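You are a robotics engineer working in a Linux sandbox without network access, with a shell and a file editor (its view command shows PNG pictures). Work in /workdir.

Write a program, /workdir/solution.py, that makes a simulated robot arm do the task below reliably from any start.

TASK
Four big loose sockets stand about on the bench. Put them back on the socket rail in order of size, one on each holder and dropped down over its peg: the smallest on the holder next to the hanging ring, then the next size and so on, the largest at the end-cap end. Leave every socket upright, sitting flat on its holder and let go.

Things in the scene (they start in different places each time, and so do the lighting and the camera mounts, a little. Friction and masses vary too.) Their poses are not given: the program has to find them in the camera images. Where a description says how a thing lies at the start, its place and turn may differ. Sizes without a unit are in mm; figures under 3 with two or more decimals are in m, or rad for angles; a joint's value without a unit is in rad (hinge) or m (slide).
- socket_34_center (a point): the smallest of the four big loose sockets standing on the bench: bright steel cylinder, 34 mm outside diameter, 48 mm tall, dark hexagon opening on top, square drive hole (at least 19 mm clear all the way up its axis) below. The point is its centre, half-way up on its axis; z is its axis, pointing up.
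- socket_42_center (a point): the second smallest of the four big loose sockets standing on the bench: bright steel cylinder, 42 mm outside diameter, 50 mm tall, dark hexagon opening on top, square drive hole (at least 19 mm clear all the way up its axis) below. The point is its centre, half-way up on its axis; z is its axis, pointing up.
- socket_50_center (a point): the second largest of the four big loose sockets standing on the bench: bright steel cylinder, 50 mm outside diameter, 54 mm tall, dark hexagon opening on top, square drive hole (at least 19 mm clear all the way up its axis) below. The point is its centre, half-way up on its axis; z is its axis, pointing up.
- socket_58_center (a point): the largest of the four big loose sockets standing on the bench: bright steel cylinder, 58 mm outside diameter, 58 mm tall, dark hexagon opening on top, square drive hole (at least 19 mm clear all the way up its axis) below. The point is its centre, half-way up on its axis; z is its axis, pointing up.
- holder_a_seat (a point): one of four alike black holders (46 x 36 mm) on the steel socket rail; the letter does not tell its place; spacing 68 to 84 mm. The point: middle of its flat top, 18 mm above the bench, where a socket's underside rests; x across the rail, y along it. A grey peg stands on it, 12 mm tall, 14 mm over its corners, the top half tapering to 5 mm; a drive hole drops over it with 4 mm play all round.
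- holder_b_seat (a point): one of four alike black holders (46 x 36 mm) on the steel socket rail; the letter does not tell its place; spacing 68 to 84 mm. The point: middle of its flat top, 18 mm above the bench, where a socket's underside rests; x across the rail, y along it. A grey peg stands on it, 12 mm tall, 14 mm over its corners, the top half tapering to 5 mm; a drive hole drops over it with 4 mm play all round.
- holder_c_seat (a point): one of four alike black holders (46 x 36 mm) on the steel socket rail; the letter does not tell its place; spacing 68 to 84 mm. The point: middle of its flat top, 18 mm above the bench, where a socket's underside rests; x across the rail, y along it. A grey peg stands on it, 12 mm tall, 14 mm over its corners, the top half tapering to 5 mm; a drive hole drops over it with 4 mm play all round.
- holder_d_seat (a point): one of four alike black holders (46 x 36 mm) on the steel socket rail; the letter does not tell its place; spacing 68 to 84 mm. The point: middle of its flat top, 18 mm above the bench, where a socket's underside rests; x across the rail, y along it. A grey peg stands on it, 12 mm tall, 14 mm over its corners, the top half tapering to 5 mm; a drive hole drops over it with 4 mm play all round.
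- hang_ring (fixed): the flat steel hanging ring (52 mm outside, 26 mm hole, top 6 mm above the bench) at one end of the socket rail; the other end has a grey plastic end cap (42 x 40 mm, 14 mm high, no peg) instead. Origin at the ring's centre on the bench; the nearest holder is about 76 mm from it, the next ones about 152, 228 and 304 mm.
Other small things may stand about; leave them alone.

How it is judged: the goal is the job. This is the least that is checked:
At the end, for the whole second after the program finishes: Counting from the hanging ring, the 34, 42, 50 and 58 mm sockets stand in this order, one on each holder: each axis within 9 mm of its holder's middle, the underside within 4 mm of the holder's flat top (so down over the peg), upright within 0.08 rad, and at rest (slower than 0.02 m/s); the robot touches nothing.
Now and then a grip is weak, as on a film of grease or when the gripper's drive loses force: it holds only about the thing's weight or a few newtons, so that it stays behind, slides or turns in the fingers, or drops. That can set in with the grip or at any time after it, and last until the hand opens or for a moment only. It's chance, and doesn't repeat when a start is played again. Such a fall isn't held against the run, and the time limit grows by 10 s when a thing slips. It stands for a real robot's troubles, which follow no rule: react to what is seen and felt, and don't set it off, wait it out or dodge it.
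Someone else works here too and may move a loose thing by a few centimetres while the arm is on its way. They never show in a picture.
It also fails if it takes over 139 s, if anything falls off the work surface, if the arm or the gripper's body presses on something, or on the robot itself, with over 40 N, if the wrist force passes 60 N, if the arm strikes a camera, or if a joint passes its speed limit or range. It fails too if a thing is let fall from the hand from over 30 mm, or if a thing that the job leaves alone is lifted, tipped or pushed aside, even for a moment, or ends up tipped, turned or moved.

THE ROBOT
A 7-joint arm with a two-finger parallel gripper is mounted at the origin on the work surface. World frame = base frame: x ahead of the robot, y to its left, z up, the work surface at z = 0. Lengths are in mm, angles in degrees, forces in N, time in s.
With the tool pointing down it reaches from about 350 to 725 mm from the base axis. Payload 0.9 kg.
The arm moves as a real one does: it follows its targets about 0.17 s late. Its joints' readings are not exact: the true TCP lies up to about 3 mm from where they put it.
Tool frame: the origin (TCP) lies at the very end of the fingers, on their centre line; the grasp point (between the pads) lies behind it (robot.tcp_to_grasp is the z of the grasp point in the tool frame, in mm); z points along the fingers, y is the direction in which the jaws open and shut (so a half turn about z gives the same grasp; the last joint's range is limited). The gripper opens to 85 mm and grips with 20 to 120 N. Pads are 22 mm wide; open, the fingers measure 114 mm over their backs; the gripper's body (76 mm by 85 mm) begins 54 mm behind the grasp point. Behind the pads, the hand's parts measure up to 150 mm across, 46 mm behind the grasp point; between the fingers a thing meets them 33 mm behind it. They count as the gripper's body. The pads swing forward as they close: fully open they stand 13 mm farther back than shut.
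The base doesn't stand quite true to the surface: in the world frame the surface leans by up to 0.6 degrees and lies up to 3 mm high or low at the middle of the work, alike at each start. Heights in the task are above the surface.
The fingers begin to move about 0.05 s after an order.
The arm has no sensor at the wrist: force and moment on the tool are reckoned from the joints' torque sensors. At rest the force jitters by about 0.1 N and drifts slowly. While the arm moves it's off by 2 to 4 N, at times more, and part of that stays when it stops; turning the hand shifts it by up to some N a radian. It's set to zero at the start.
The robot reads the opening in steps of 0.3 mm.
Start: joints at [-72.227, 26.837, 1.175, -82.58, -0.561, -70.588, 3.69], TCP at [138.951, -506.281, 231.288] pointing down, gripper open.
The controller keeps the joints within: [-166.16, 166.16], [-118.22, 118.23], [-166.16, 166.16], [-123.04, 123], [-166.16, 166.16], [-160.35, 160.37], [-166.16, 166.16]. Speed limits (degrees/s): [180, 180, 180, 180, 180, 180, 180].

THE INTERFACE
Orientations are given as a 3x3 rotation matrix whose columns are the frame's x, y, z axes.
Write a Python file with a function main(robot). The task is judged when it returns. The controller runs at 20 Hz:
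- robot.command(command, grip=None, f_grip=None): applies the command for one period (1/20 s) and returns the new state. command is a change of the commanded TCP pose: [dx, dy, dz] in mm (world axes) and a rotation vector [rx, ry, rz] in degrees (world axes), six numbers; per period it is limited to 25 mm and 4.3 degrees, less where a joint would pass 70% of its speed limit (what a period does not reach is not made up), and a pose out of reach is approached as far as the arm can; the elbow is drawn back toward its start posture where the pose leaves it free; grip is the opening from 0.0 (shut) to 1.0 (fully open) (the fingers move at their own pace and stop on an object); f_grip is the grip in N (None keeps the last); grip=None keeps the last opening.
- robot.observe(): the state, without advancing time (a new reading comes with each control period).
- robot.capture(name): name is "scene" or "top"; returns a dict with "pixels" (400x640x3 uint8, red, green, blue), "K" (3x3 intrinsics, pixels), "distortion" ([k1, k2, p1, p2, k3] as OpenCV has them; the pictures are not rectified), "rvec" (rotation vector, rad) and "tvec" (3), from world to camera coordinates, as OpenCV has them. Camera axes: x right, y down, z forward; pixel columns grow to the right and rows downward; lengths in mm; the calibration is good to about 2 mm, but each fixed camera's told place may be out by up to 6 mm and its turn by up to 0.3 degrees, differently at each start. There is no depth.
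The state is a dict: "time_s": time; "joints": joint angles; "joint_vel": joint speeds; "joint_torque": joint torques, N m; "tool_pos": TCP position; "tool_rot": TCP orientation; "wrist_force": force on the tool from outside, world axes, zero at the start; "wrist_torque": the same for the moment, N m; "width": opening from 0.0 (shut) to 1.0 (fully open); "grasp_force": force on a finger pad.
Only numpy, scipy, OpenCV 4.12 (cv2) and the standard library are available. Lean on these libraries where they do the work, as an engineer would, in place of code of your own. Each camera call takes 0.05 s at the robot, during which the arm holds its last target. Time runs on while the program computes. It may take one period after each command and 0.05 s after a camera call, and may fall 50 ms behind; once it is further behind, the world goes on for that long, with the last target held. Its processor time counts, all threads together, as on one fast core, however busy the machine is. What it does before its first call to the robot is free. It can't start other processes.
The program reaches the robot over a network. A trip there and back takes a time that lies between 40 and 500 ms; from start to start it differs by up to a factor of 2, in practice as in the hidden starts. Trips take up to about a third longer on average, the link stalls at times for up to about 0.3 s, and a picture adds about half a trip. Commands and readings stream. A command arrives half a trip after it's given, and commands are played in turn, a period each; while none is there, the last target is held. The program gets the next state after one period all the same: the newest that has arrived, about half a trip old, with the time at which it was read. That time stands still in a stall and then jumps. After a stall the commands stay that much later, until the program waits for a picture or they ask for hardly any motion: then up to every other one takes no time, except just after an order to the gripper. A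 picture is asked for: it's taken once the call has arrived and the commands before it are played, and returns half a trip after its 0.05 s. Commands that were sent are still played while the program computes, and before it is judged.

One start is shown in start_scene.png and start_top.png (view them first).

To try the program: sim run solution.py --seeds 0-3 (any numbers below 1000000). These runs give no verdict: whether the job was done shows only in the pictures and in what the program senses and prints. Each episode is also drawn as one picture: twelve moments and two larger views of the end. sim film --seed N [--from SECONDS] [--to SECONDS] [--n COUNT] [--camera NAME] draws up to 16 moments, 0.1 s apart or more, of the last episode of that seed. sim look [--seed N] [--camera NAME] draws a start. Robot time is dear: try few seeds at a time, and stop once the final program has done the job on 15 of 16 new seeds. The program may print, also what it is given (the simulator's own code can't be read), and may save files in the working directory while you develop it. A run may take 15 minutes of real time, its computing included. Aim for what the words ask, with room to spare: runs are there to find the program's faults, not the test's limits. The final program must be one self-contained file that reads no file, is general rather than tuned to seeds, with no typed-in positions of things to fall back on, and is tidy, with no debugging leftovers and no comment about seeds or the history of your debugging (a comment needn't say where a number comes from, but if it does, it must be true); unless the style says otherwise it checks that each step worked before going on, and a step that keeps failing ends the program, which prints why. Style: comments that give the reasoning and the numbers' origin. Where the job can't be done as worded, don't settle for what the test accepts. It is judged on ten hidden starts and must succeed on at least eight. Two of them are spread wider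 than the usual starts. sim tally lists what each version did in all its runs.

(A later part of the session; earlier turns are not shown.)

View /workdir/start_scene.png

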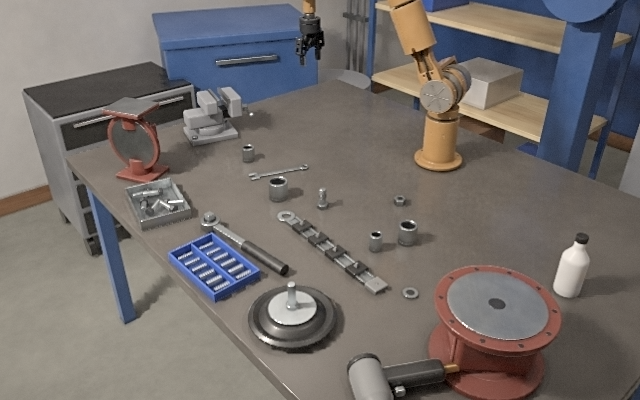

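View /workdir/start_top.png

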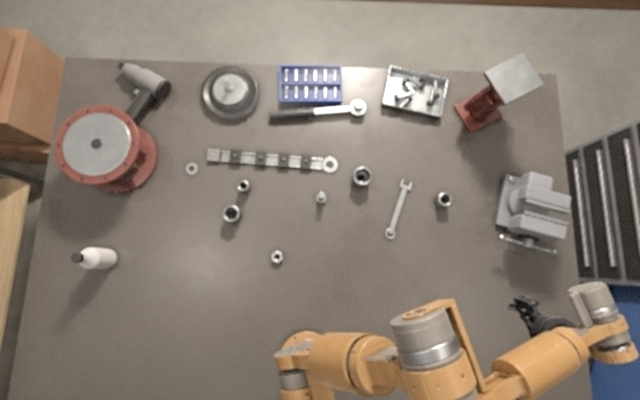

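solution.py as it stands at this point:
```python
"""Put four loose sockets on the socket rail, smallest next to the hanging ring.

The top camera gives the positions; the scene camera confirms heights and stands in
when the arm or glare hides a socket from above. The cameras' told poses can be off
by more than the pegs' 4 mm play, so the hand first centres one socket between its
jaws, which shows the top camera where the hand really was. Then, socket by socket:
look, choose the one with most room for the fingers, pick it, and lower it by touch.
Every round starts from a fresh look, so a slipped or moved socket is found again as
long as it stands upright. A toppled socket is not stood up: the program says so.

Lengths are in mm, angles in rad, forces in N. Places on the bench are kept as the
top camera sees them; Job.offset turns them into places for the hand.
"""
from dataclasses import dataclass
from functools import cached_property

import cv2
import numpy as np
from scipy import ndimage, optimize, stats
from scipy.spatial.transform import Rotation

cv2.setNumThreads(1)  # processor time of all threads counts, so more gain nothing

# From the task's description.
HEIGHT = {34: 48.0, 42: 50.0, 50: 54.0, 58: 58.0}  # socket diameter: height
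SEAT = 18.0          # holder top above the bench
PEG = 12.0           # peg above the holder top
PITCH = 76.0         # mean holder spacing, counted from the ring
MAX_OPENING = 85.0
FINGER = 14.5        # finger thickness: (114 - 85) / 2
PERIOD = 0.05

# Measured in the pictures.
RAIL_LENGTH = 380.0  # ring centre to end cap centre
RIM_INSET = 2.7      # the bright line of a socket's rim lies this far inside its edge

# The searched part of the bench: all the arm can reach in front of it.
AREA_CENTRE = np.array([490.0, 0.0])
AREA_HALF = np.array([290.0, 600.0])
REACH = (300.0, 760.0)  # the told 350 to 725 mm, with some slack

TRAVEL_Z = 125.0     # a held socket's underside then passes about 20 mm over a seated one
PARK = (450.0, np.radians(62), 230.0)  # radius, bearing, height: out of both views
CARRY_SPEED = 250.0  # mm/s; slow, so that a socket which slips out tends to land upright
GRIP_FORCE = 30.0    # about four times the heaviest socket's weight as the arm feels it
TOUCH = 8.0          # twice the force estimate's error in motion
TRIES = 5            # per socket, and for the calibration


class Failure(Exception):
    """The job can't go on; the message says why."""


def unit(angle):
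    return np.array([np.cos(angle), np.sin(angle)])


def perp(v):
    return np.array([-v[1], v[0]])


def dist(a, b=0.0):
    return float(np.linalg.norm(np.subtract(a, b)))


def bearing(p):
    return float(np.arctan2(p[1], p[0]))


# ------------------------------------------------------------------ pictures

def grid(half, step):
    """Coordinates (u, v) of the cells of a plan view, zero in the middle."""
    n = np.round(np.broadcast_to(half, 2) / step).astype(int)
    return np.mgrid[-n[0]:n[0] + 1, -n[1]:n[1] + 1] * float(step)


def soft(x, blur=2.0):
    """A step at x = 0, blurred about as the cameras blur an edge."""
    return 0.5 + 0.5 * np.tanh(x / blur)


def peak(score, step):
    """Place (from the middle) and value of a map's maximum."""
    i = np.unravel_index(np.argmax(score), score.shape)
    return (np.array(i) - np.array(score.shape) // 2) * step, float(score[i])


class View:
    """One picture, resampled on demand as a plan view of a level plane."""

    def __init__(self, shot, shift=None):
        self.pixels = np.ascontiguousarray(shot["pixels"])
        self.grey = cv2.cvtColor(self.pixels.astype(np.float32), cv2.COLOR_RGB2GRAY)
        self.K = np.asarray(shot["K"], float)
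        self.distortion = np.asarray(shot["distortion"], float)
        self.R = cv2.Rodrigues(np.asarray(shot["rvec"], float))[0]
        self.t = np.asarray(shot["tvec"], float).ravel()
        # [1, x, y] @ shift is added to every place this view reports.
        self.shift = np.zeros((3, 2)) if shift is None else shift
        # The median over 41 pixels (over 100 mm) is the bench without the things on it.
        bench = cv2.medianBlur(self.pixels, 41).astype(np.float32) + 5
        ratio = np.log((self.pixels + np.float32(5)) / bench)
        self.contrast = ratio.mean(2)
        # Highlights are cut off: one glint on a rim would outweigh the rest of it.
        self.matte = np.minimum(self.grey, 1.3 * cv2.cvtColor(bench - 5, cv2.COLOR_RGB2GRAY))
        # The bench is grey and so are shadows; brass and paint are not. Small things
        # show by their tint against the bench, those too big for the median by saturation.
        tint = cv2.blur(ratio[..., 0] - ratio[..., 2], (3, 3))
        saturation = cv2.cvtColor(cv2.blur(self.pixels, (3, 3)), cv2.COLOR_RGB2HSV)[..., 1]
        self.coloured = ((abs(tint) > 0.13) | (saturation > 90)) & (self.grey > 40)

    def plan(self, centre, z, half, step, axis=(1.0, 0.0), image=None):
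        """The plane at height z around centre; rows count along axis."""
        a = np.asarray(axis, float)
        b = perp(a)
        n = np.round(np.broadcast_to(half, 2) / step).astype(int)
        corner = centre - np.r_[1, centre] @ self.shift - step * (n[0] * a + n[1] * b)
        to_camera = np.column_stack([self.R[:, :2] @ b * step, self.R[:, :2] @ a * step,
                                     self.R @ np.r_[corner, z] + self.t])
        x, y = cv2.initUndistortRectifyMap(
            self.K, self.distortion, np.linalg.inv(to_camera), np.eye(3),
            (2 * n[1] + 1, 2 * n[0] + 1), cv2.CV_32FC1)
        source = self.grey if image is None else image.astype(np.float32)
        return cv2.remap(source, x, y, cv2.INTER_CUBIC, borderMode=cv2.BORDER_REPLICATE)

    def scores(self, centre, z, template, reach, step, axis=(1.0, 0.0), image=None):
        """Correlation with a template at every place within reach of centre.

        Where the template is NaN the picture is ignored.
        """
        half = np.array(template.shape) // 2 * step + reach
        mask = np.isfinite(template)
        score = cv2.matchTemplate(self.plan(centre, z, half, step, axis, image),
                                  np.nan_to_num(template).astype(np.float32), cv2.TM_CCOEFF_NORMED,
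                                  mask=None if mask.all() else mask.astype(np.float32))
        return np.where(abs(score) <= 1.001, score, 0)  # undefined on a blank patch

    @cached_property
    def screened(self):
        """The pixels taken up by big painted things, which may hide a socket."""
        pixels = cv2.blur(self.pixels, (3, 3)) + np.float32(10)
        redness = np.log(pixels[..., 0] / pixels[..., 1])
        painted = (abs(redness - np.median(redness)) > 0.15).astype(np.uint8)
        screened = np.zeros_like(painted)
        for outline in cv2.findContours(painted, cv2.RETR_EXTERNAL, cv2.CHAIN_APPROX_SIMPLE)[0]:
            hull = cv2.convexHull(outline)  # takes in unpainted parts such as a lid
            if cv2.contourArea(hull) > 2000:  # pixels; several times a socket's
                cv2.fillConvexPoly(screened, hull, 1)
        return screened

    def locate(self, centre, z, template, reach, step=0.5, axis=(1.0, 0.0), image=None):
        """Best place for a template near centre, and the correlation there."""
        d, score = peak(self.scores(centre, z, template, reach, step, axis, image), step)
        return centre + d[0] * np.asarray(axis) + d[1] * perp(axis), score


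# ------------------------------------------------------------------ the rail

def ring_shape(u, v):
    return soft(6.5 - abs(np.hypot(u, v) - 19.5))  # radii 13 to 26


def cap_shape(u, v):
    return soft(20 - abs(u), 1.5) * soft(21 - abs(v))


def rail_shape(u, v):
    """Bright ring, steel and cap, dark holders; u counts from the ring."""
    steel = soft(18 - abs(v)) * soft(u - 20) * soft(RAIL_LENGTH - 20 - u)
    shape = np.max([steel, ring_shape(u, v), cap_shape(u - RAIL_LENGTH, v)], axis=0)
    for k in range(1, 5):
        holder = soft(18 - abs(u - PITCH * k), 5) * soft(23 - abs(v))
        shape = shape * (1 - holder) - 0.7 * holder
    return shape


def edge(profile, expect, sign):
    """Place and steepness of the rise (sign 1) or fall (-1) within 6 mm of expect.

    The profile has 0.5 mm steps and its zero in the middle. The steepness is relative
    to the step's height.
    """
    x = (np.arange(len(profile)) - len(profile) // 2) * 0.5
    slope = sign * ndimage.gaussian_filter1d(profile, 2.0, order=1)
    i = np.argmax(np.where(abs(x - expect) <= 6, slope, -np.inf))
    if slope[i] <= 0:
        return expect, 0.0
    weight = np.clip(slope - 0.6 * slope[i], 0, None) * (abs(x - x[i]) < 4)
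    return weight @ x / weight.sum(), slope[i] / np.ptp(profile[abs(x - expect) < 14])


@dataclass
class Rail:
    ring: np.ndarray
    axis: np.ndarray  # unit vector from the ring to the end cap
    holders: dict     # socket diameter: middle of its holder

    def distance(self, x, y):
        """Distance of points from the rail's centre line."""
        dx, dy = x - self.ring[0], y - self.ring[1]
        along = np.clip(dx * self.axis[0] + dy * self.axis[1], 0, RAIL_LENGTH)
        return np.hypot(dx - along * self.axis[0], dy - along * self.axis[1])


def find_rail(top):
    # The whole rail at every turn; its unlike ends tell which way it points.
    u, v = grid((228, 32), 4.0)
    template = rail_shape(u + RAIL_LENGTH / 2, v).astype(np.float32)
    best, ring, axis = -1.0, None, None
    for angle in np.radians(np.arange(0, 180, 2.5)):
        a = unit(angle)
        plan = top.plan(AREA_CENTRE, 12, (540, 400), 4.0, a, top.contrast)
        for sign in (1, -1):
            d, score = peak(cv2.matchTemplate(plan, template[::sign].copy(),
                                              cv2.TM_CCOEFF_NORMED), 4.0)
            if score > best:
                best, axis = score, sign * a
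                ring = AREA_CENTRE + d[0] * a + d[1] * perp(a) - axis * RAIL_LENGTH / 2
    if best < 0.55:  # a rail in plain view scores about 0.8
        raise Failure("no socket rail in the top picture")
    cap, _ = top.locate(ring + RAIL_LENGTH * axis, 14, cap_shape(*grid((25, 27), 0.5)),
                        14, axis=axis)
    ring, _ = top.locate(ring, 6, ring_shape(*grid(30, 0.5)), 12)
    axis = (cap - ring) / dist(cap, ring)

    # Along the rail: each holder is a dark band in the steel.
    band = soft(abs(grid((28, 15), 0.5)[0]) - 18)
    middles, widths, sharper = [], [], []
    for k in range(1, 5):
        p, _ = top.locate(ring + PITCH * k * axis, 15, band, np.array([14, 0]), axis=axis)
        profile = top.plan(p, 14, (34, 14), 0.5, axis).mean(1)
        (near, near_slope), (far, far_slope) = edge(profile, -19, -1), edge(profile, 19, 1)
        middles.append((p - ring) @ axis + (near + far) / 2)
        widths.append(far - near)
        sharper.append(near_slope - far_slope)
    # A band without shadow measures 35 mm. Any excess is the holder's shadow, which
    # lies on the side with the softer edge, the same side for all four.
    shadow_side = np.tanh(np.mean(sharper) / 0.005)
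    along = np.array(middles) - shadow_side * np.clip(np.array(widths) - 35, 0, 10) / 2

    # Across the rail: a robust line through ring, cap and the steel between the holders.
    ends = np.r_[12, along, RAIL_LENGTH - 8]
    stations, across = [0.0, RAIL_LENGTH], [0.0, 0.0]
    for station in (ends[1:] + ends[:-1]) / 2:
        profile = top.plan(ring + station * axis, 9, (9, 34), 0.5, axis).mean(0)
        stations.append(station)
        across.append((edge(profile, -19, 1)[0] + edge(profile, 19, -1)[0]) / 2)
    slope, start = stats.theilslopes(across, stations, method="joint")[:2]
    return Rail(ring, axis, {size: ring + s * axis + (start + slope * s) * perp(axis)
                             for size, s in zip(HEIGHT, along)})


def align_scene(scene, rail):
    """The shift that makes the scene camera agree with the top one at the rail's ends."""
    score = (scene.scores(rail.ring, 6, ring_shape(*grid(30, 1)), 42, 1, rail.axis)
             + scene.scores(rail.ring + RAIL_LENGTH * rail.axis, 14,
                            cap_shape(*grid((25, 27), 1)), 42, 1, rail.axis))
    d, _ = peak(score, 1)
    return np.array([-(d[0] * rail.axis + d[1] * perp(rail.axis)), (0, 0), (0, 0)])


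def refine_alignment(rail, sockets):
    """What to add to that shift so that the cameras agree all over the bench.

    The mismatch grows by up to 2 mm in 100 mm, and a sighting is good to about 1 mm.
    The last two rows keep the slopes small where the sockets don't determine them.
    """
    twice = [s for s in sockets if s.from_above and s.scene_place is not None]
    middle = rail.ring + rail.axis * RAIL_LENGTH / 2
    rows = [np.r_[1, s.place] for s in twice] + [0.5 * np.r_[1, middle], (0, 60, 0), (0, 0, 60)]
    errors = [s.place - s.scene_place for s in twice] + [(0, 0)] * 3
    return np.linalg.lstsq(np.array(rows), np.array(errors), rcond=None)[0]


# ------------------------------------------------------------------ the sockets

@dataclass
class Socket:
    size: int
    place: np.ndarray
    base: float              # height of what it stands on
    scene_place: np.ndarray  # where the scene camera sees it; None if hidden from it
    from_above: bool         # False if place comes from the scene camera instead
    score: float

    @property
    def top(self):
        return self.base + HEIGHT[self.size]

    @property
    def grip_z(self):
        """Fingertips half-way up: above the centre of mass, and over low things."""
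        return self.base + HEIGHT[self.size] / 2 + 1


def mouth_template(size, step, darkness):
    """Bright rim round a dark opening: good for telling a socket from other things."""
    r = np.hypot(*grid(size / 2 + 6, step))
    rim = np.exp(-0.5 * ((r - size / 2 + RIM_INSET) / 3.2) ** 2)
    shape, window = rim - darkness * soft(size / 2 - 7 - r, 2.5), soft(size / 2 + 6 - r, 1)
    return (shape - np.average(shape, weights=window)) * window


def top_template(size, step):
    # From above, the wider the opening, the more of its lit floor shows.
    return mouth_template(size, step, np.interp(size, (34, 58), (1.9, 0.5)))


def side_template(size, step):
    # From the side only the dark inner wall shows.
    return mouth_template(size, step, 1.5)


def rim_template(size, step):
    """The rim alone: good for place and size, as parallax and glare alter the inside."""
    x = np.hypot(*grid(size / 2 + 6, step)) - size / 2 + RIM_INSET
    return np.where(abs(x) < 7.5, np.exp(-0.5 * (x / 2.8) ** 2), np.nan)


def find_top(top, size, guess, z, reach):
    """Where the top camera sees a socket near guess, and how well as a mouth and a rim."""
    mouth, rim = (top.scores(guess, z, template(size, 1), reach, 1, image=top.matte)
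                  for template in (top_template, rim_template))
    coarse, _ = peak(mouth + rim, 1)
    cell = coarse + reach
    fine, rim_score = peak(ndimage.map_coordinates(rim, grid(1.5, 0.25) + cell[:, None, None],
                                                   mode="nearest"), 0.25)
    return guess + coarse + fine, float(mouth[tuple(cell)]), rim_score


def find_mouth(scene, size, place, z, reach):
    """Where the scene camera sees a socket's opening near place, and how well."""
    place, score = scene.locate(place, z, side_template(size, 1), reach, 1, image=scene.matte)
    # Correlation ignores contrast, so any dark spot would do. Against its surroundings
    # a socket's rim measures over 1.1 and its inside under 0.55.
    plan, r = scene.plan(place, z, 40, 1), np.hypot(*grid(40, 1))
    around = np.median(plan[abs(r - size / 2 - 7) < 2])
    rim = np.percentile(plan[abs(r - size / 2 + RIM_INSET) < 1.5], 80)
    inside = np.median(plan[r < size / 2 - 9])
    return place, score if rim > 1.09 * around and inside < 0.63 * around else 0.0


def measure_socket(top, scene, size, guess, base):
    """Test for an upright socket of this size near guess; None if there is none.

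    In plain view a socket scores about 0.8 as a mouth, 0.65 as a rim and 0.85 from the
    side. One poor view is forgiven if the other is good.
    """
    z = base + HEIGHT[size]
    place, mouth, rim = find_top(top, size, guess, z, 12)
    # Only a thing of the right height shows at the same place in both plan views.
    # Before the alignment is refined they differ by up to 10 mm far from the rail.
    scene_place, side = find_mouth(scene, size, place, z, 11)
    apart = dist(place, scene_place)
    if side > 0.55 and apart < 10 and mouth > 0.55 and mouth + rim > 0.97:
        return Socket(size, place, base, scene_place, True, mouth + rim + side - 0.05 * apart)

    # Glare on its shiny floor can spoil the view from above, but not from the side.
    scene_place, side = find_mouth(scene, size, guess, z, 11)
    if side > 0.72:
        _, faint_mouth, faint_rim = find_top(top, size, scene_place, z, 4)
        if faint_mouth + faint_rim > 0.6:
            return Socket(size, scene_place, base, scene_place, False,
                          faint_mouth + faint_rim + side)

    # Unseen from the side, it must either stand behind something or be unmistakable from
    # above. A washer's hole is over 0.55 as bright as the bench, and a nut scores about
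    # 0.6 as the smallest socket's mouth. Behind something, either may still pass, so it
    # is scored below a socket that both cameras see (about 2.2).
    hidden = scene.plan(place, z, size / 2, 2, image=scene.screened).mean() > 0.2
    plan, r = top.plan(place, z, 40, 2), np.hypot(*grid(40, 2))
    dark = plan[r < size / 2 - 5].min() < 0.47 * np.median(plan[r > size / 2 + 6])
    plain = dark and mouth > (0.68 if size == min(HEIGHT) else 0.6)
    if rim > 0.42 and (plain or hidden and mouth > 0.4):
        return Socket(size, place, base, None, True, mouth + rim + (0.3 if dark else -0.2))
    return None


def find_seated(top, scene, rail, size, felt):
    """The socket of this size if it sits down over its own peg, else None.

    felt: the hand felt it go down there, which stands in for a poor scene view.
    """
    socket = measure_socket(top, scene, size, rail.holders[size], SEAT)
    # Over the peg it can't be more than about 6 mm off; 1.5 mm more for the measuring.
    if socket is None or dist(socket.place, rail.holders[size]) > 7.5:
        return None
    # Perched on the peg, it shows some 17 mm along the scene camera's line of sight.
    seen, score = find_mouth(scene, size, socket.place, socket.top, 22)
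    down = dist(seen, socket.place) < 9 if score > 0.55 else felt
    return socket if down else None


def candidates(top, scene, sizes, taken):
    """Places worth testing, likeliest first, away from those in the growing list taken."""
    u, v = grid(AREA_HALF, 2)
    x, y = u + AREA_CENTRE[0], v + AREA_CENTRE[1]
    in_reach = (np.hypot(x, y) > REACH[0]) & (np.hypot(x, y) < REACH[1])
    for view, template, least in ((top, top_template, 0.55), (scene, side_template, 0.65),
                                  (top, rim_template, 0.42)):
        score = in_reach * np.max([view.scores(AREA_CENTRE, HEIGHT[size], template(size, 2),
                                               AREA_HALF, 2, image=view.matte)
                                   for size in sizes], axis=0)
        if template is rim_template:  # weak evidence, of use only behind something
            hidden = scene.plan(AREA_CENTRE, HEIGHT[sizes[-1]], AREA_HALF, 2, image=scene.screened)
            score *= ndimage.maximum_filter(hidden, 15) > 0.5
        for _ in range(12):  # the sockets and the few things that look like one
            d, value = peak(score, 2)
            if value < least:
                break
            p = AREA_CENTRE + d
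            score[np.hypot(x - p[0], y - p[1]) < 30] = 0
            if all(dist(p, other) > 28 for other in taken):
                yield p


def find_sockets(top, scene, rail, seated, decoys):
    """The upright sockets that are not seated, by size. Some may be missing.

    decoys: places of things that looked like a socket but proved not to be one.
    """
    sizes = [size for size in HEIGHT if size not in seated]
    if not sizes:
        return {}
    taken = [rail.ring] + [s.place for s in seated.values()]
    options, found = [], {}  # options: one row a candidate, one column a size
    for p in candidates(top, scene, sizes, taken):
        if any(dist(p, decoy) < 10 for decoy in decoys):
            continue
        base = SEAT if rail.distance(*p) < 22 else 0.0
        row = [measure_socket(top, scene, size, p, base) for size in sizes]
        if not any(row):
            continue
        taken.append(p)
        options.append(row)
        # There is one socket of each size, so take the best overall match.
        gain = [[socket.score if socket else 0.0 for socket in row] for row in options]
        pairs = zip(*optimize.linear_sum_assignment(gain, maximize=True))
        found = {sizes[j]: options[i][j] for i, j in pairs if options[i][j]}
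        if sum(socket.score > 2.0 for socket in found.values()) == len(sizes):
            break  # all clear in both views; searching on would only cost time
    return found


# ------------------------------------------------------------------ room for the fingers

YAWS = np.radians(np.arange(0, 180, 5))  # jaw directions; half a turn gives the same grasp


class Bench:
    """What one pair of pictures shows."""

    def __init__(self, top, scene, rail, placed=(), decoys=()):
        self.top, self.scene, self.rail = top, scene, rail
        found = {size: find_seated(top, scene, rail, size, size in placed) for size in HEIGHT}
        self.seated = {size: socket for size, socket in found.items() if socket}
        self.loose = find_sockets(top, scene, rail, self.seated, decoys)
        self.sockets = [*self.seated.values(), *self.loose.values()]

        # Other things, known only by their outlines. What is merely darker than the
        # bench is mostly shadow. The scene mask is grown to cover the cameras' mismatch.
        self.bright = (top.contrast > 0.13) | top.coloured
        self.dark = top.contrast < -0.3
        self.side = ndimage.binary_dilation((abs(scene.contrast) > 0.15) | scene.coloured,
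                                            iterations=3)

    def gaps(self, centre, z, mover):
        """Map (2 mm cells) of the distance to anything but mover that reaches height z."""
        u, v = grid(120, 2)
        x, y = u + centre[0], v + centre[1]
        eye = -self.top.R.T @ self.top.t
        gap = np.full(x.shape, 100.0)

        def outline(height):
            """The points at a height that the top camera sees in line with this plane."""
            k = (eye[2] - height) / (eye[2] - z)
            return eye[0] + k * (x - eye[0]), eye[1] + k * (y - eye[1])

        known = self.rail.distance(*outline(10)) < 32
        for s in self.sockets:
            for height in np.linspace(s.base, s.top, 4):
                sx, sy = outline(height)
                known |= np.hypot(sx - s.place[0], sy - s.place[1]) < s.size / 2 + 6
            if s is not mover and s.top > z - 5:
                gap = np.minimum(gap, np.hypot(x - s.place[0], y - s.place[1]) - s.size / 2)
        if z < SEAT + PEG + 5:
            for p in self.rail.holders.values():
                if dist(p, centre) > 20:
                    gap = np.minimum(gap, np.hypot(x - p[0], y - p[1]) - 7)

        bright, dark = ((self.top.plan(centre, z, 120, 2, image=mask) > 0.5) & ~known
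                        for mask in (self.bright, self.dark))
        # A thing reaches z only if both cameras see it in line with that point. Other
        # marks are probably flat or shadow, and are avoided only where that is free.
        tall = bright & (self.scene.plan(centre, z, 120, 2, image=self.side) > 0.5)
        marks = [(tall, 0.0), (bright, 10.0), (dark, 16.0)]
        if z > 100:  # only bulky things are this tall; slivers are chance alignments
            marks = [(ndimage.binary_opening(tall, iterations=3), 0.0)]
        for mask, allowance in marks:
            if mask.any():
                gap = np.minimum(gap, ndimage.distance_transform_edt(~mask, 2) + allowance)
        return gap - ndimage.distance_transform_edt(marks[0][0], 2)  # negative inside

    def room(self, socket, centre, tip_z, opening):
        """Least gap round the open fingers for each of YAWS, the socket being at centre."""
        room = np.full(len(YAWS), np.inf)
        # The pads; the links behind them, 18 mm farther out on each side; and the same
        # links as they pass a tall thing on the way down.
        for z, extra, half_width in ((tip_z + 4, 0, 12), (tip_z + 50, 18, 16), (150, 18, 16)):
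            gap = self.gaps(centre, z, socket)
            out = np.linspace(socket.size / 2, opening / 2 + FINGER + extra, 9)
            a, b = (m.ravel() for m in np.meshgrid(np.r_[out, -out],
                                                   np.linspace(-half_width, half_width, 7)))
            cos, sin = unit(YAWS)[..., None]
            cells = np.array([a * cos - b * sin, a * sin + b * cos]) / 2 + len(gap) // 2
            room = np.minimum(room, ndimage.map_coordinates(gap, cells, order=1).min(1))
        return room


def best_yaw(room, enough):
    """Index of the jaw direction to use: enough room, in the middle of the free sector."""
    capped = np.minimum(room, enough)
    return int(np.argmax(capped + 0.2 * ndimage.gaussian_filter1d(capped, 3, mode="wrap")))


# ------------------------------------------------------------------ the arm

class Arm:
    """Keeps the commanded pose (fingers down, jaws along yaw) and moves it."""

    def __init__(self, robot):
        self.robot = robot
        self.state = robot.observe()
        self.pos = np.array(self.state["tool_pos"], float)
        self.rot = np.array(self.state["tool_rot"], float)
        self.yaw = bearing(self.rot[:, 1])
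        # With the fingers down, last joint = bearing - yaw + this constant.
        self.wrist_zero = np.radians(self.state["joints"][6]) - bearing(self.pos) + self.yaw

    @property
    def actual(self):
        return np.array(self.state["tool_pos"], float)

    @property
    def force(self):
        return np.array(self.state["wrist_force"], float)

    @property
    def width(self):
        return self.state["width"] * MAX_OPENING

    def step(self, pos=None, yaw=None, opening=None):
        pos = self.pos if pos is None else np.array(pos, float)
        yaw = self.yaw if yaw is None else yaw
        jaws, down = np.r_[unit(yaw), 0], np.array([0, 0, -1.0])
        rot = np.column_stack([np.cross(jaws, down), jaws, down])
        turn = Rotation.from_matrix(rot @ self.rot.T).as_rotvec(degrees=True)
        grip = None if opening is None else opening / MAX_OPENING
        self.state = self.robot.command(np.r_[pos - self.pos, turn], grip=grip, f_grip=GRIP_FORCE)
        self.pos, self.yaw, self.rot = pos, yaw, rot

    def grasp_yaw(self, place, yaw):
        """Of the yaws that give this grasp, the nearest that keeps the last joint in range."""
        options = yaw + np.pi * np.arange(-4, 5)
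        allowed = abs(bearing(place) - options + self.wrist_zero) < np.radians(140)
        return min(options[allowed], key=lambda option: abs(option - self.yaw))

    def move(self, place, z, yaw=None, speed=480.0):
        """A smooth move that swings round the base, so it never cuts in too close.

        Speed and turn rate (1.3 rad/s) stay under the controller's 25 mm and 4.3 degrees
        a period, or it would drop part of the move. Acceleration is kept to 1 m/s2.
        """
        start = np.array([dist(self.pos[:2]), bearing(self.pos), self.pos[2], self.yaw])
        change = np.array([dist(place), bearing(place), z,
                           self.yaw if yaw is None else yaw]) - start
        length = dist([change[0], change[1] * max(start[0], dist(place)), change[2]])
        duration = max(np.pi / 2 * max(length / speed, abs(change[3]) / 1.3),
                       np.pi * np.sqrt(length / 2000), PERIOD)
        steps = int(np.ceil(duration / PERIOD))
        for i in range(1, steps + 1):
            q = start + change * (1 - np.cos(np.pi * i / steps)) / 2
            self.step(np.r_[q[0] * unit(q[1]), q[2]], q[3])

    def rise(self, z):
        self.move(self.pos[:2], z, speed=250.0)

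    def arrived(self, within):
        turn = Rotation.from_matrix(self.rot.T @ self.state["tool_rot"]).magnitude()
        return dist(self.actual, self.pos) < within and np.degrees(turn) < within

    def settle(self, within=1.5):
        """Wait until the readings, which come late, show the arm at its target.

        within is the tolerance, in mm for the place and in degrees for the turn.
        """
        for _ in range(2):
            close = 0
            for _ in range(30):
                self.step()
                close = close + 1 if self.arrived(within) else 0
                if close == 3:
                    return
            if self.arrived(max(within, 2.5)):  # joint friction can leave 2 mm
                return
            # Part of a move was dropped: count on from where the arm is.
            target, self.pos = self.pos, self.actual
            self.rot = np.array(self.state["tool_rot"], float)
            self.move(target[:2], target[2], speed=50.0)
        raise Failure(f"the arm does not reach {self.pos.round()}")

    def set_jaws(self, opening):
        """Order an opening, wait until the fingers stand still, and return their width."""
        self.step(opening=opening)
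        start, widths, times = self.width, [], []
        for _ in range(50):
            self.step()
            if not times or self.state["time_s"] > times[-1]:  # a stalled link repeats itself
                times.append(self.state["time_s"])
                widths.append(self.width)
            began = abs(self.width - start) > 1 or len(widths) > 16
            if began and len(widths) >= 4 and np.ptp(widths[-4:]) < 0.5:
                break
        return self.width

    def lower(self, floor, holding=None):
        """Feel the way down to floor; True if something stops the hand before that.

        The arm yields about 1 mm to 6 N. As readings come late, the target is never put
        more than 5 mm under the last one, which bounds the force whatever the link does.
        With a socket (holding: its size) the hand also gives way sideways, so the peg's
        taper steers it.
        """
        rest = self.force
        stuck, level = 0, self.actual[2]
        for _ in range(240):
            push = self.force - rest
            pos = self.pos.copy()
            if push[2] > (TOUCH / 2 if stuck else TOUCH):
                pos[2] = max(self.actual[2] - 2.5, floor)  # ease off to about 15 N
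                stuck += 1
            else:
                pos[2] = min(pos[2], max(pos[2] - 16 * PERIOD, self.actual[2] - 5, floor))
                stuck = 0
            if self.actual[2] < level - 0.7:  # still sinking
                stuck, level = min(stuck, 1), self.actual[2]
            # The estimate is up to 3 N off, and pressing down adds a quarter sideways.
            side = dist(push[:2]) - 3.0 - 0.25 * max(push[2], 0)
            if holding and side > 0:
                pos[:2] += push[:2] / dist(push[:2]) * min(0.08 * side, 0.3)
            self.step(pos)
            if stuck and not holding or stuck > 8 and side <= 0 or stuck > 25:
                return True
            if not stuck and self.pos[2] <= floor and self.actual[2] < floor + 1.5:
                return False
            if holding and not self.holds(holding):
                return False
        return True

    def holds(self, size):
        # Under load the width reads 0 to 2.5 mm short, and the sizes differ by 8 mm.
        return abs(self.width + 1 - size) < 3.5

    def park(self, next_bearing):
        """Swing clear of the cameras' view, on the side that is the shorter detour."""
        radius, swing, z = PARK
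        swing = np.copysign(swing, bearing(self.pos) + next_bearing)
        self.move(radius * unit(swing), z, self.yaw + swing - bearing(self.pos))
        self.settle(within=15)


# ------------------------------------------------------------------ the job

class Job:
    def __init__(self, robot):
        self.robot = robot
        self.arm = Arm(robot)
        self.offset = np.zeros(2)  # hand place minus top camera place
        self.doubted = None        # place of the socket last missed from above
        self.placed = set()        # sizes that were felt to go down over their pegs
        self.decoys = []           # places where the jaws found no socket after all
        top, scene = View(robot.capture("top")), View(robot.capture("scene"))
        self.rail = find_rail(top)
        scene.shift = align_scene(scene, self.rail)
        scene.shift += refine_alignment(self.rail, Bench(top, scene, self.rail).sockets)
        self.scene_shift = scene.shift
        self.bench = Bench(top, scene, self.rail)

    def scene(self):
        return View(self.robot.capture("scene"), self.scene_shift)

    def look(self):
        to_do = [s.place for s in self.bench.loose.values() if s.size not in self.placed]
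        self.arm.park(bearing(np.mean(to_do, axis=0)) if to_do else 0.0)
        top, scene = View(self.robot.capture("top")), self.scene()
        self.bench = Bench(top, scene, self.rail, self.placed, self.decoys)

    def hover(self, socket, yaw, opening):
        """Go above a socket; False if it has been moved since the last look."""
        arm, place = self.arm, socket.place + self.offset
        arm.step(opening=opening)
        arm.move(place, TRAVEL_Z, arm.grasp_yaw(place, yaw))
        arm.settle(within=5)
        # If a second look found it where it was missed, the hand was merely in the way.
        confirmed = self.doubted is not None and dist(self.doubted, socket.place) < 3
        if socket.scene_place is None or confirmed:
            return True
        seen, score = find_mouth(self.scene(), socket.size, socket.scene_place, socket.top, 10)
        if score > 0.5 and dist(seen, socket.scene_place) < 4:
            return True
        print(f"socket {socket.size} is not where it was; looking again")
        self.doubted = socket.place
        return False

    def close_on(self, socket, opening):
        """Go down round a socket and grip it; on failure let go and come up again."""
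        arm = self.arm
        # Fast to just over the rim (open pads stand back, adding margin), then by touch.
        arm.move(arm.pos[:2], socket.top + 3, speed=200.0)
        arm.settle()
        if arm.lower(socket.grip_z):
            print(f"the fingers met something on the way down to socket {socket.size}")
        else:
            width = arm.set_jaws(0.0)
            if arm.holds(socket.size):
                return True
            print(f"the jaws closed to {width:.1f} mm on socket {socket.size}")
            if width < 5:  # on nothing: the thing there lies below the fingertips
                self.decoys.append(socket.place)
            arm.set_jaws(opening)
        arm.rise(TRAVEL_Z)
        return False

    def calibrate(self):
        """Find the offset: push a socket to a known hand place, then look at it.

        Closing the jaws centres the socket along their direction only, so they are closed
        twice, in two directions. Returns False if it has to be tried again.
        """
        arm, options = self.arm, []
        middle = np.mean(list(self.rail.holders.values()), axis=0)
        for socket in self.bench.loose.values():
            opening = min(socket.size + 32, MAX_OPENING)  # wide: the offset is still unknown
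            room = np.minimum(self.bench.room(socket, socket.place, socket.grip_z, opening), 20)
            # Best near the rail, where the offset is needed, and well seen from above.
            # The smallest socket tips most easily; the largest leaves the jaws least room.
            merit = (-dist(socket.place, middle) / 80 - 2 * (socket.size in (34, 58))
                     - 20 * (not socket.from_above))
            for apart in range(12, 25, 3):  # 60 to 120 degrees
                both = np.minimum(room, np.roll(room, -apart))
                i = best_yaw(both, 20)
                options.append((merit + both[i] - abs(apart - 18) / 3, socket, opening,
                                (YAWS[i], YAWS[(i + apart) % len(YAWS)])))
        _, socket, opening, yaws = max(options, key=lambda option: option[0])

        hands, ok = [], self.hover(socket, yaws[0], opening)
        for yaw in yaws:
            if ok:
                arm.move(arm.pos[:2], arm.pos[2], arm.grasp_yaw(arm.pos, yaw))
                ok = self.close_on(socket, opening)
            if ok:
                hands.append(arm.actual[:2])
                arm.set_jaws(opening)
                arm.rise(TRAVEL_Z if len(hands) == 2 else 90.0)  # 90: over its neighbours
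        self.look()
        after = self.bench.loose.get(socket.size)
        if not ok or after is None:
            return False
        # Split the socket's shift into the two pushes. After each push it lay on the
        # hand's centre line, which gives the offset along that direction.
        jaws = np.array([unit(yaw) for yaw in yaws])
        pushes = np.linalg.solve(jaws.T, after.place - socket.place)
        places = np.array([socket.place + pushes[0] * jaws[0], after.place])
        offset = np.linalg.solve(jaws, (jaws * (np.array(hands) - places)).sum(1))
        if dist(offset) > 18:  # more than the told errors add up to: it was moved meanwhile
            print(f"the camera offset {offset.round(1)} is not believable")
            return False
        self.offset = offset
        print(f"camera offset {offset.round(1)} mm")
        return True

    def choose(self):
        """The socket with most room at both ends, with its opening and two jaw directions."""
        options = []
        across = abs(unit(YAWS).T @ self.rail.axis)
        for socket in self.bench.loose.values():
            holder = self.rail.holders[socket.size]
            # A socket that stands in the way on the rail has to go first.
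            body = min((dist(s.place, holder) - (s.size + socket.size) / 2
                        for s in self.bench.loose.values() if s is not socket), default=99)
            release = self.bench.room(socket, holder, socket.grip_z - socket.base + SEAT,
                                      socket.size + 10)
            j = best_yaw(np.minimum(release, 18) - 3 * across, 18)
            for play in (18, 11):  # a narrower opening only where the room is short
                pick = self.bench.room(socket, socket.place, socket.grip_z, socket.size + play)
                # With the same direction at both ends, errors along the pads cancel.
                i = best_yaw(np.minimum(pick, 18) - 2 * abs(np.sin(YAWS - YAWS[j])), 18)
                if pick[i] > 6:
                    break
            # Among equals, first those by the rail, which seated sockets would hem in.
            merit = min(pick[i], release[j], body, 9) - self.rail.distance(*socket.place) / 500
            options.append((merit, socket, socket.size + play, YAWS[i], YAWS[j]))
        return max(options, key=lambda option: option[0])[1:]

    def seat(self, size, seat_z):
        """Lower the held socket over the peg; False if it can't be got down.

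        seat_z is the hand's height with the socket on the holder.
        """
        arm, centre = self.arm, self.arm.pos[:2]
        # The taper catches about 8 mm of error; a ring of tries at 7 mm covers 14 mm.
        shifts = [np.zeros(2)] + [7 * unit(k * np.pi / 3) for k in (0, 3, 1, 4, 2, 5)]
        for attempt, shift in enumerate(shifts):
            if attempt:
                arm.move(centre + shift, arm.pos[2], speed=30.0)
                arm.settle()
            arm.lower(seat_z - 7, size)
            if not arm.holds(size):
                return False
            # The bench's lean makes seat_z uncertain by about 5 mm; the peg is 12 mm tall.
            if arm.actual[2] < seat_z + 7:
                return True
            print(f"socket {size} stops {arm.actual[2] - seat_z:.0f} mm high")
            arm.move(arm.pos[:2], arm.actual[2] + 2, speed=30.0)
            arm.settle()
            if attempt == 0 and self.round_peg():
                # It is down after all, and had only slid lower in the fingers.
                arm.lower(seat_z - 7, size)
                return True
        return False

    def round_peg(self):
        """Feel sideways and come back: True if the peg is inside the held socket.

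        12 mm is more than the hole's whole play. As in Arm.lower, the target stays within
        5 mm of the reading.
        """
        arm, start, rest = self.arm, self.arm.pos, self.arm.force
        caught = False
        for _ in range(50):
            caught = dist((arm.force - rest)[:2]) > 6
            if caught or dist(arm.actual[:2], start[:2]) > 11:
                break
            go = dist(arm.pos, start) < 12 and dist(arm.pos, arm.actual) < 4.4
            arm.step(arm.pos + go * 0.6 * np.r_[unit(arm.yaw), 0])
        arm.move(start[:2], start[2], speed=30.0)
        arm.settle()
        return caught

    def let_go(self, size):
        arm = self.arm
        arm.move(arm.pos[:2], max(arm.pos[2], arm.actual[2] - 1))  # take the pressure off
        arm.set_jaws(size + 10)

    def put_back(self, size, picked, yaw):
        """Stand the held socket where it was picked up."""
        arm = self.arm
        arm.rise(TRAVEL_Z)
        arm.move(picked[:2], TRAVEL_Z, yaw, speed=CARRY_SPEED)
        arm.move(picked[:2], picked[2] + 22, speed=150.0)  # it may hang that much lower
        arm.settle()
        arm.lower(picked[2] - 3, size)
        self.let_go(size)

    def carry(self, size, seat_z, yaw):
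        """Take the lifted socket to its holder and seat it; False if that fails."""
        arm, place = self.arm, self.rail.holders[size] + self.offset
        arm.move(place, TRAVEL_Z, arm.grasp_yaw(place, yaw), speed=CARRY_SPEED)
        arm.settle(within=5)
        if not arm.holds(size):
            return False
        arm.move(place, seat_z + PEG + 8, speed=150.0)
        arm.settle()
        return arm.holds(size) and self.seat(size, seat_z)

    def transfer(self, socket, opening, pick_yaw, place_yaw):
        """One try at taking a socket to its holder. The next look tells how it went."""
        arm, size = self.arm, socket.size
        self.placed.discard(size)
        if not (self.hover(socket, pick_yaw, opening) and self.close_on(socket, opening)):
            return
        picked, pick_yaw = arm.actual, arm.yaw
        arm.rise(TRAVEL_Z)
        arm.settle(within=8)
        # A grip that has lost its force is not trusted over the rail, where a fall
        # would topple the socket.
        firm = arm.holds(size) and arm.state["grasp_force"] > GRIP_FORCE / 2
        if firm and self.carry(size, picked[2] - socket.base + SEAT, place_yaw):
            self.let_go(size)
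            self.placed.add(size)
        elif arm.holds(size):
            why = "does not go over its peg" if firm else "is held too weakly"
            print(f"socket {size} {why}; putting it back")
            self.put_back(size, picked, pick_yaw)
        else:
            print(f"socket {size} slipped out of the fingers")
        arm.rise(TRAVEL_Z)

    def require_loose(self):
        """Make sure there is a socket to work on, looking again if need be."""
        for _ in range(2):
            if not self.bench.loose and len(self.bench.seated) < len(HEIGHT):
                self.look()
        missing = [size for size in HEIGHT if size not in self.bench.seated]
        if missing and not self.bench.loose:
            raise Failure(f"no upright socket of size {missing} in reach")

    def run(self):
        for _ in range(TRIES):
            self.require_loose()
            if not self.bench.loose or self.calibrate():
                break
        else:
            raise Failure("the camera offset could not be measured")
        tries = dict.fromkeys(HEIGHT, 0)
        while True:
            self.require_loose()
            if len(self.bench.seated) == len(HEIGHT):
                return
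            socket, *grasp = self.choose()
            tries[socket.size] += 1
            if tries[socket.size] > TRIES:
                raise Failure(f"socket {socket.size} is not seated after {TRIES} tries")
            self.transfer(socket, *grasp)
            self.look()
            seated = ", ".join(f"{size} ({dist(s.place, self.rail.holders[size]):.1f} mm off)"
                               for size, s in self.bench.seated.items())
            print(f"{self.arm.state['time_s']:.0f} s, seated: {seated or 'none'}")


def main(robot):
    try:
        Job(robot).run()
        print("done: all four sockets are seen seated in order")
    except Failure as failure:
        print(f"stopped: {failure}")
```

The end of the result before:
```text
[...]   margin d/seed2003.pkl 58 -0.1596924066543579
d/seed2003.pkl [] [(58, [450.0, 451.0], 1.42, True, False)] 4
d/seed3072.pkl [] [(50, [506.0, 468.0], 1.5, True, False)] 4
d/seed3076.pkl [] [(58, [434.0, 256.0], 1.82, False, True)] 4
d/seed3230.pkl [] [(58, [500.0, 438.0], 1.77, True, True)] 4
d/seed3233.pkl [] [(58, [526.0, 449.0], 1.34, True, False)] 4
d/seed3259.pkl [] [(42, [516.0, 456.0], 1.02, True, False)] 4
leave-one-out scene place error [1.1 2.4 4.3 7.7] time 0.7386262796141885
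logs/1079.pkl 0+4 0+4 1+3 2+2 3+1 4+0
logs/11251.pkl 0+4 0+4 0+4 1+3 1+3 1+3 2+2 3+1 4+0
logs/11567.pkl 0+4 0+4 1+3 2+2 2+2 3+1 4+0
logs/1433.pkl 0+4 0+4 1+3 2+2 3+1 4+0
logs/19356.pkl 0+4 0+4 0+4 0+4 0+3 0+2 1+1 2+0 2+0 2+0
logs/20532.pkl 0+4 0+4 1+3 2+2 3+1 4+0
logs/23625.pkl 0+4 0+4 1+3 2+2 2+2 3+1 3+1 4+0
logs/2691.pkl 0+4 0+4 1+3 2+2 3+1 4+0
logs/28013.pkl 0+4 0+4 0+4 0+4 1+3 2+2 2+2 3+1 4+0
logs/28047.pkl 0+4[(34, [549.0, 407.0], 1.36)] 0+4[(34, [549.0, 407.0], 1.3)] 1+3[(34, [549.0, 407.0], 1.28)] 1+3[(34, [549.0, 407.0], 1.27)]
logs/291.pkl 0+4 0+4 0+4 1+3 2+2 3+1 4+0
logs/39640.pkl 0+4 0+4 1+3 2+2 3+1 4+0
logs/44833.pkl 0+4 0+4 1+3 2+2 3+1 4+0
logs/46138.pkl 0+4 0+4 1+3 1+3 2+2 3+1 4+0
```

```bash
cd /workdir && python3 - <<'E'
s=open('solution.py').read()
def rep(a,b):
    global s
    assert s.count(a)==1,(a,s.count(a)); s=s.replace(a,b)
rep("""    # 0.6 as the smallest socket's mouth. Behind something, either may still pass, so it
    # is scored below a socket that both cameras see (about 2.2).
""","""    # 0.6 as the smallest socket's mouth. Behind something, either may still pass, so the
    # score is kept below that of a socket which both cameras see (about 2.2).
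""")
rep("""        return Socket(size, place, base, None, True, mouth + rim + (0.3 if dark else -0.2))
""","""        like_washer = size == min(HEIGHT) and not dark
        return Socket(size, place, base, None, True, mouth + rim + (-0.2 if like_washer else 0.3))
""")
open('solution.py','w').write(s)
E
awk 'length>100' solution.py; OMP_NUM_THREADS=1 python3 t13.py | grep -v '^logs/.*4+0$'
```

```text
d/seed00.pkl [] [(34, [544.0, 448.0], 1.8, True, False)] 4
d/seed1005.pkl [] [(58, [598.0, 374.0], 1.65, False, True)] 4
d/seed1006.pkl [] [(58, [447.0, -342.0], 1.84, False, True)] 4
d/seed103.pkl [] [(34, [437.0, -256.0], 1.52, True, False)] 4
d/seed113.pkl [] [(34, [555.0, 427.0], 1.76, True, False)] 4
d/seed119.pkl [] [(42, [476.0, 459.0], 1.7, True, False)] 4
  margin d/seed2003.pkl 58 -0.1596924066543579
d/seed2003.pkl [] [(58, [450.0, 451.0], 1.42, True, False)] 4
d/seed3072.pkl [] [(50, [506.0, 468.0], 1.5, True, False)] 4
d/seed3076.pkl [] [(58, [434.0, 256.0], 1.82, False, True)] 4
d/seed3230.pkl [] [(58, [500.0, 438.0], 1.77, True, True)] 4
d/seed3233.pkl [] [(58, [526.0, 449.0], 1.34, True, False)] 4
d/seed3259.pkl [] [(42, [516.0, 456.0], 1.52, True, False)] 4
leave-one-out scene place error [1.1 2.4 4.3 7.7] time 0.6750160699540918
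logs/19356.pkl 0+4 0+4 0+4 0+4 0+3 0+2 1+1 2+0 2+0 2+0
logs/28047.pkl 0+4[(34, [549.0, 407.0], 1.36)] 0+4[(34, [549.0, 407.0], 1.3)] 1+3[(34, [549.0, 407.0], 1.28)] 1+3[(34, [549.0, 407.0], 1.27)]
```

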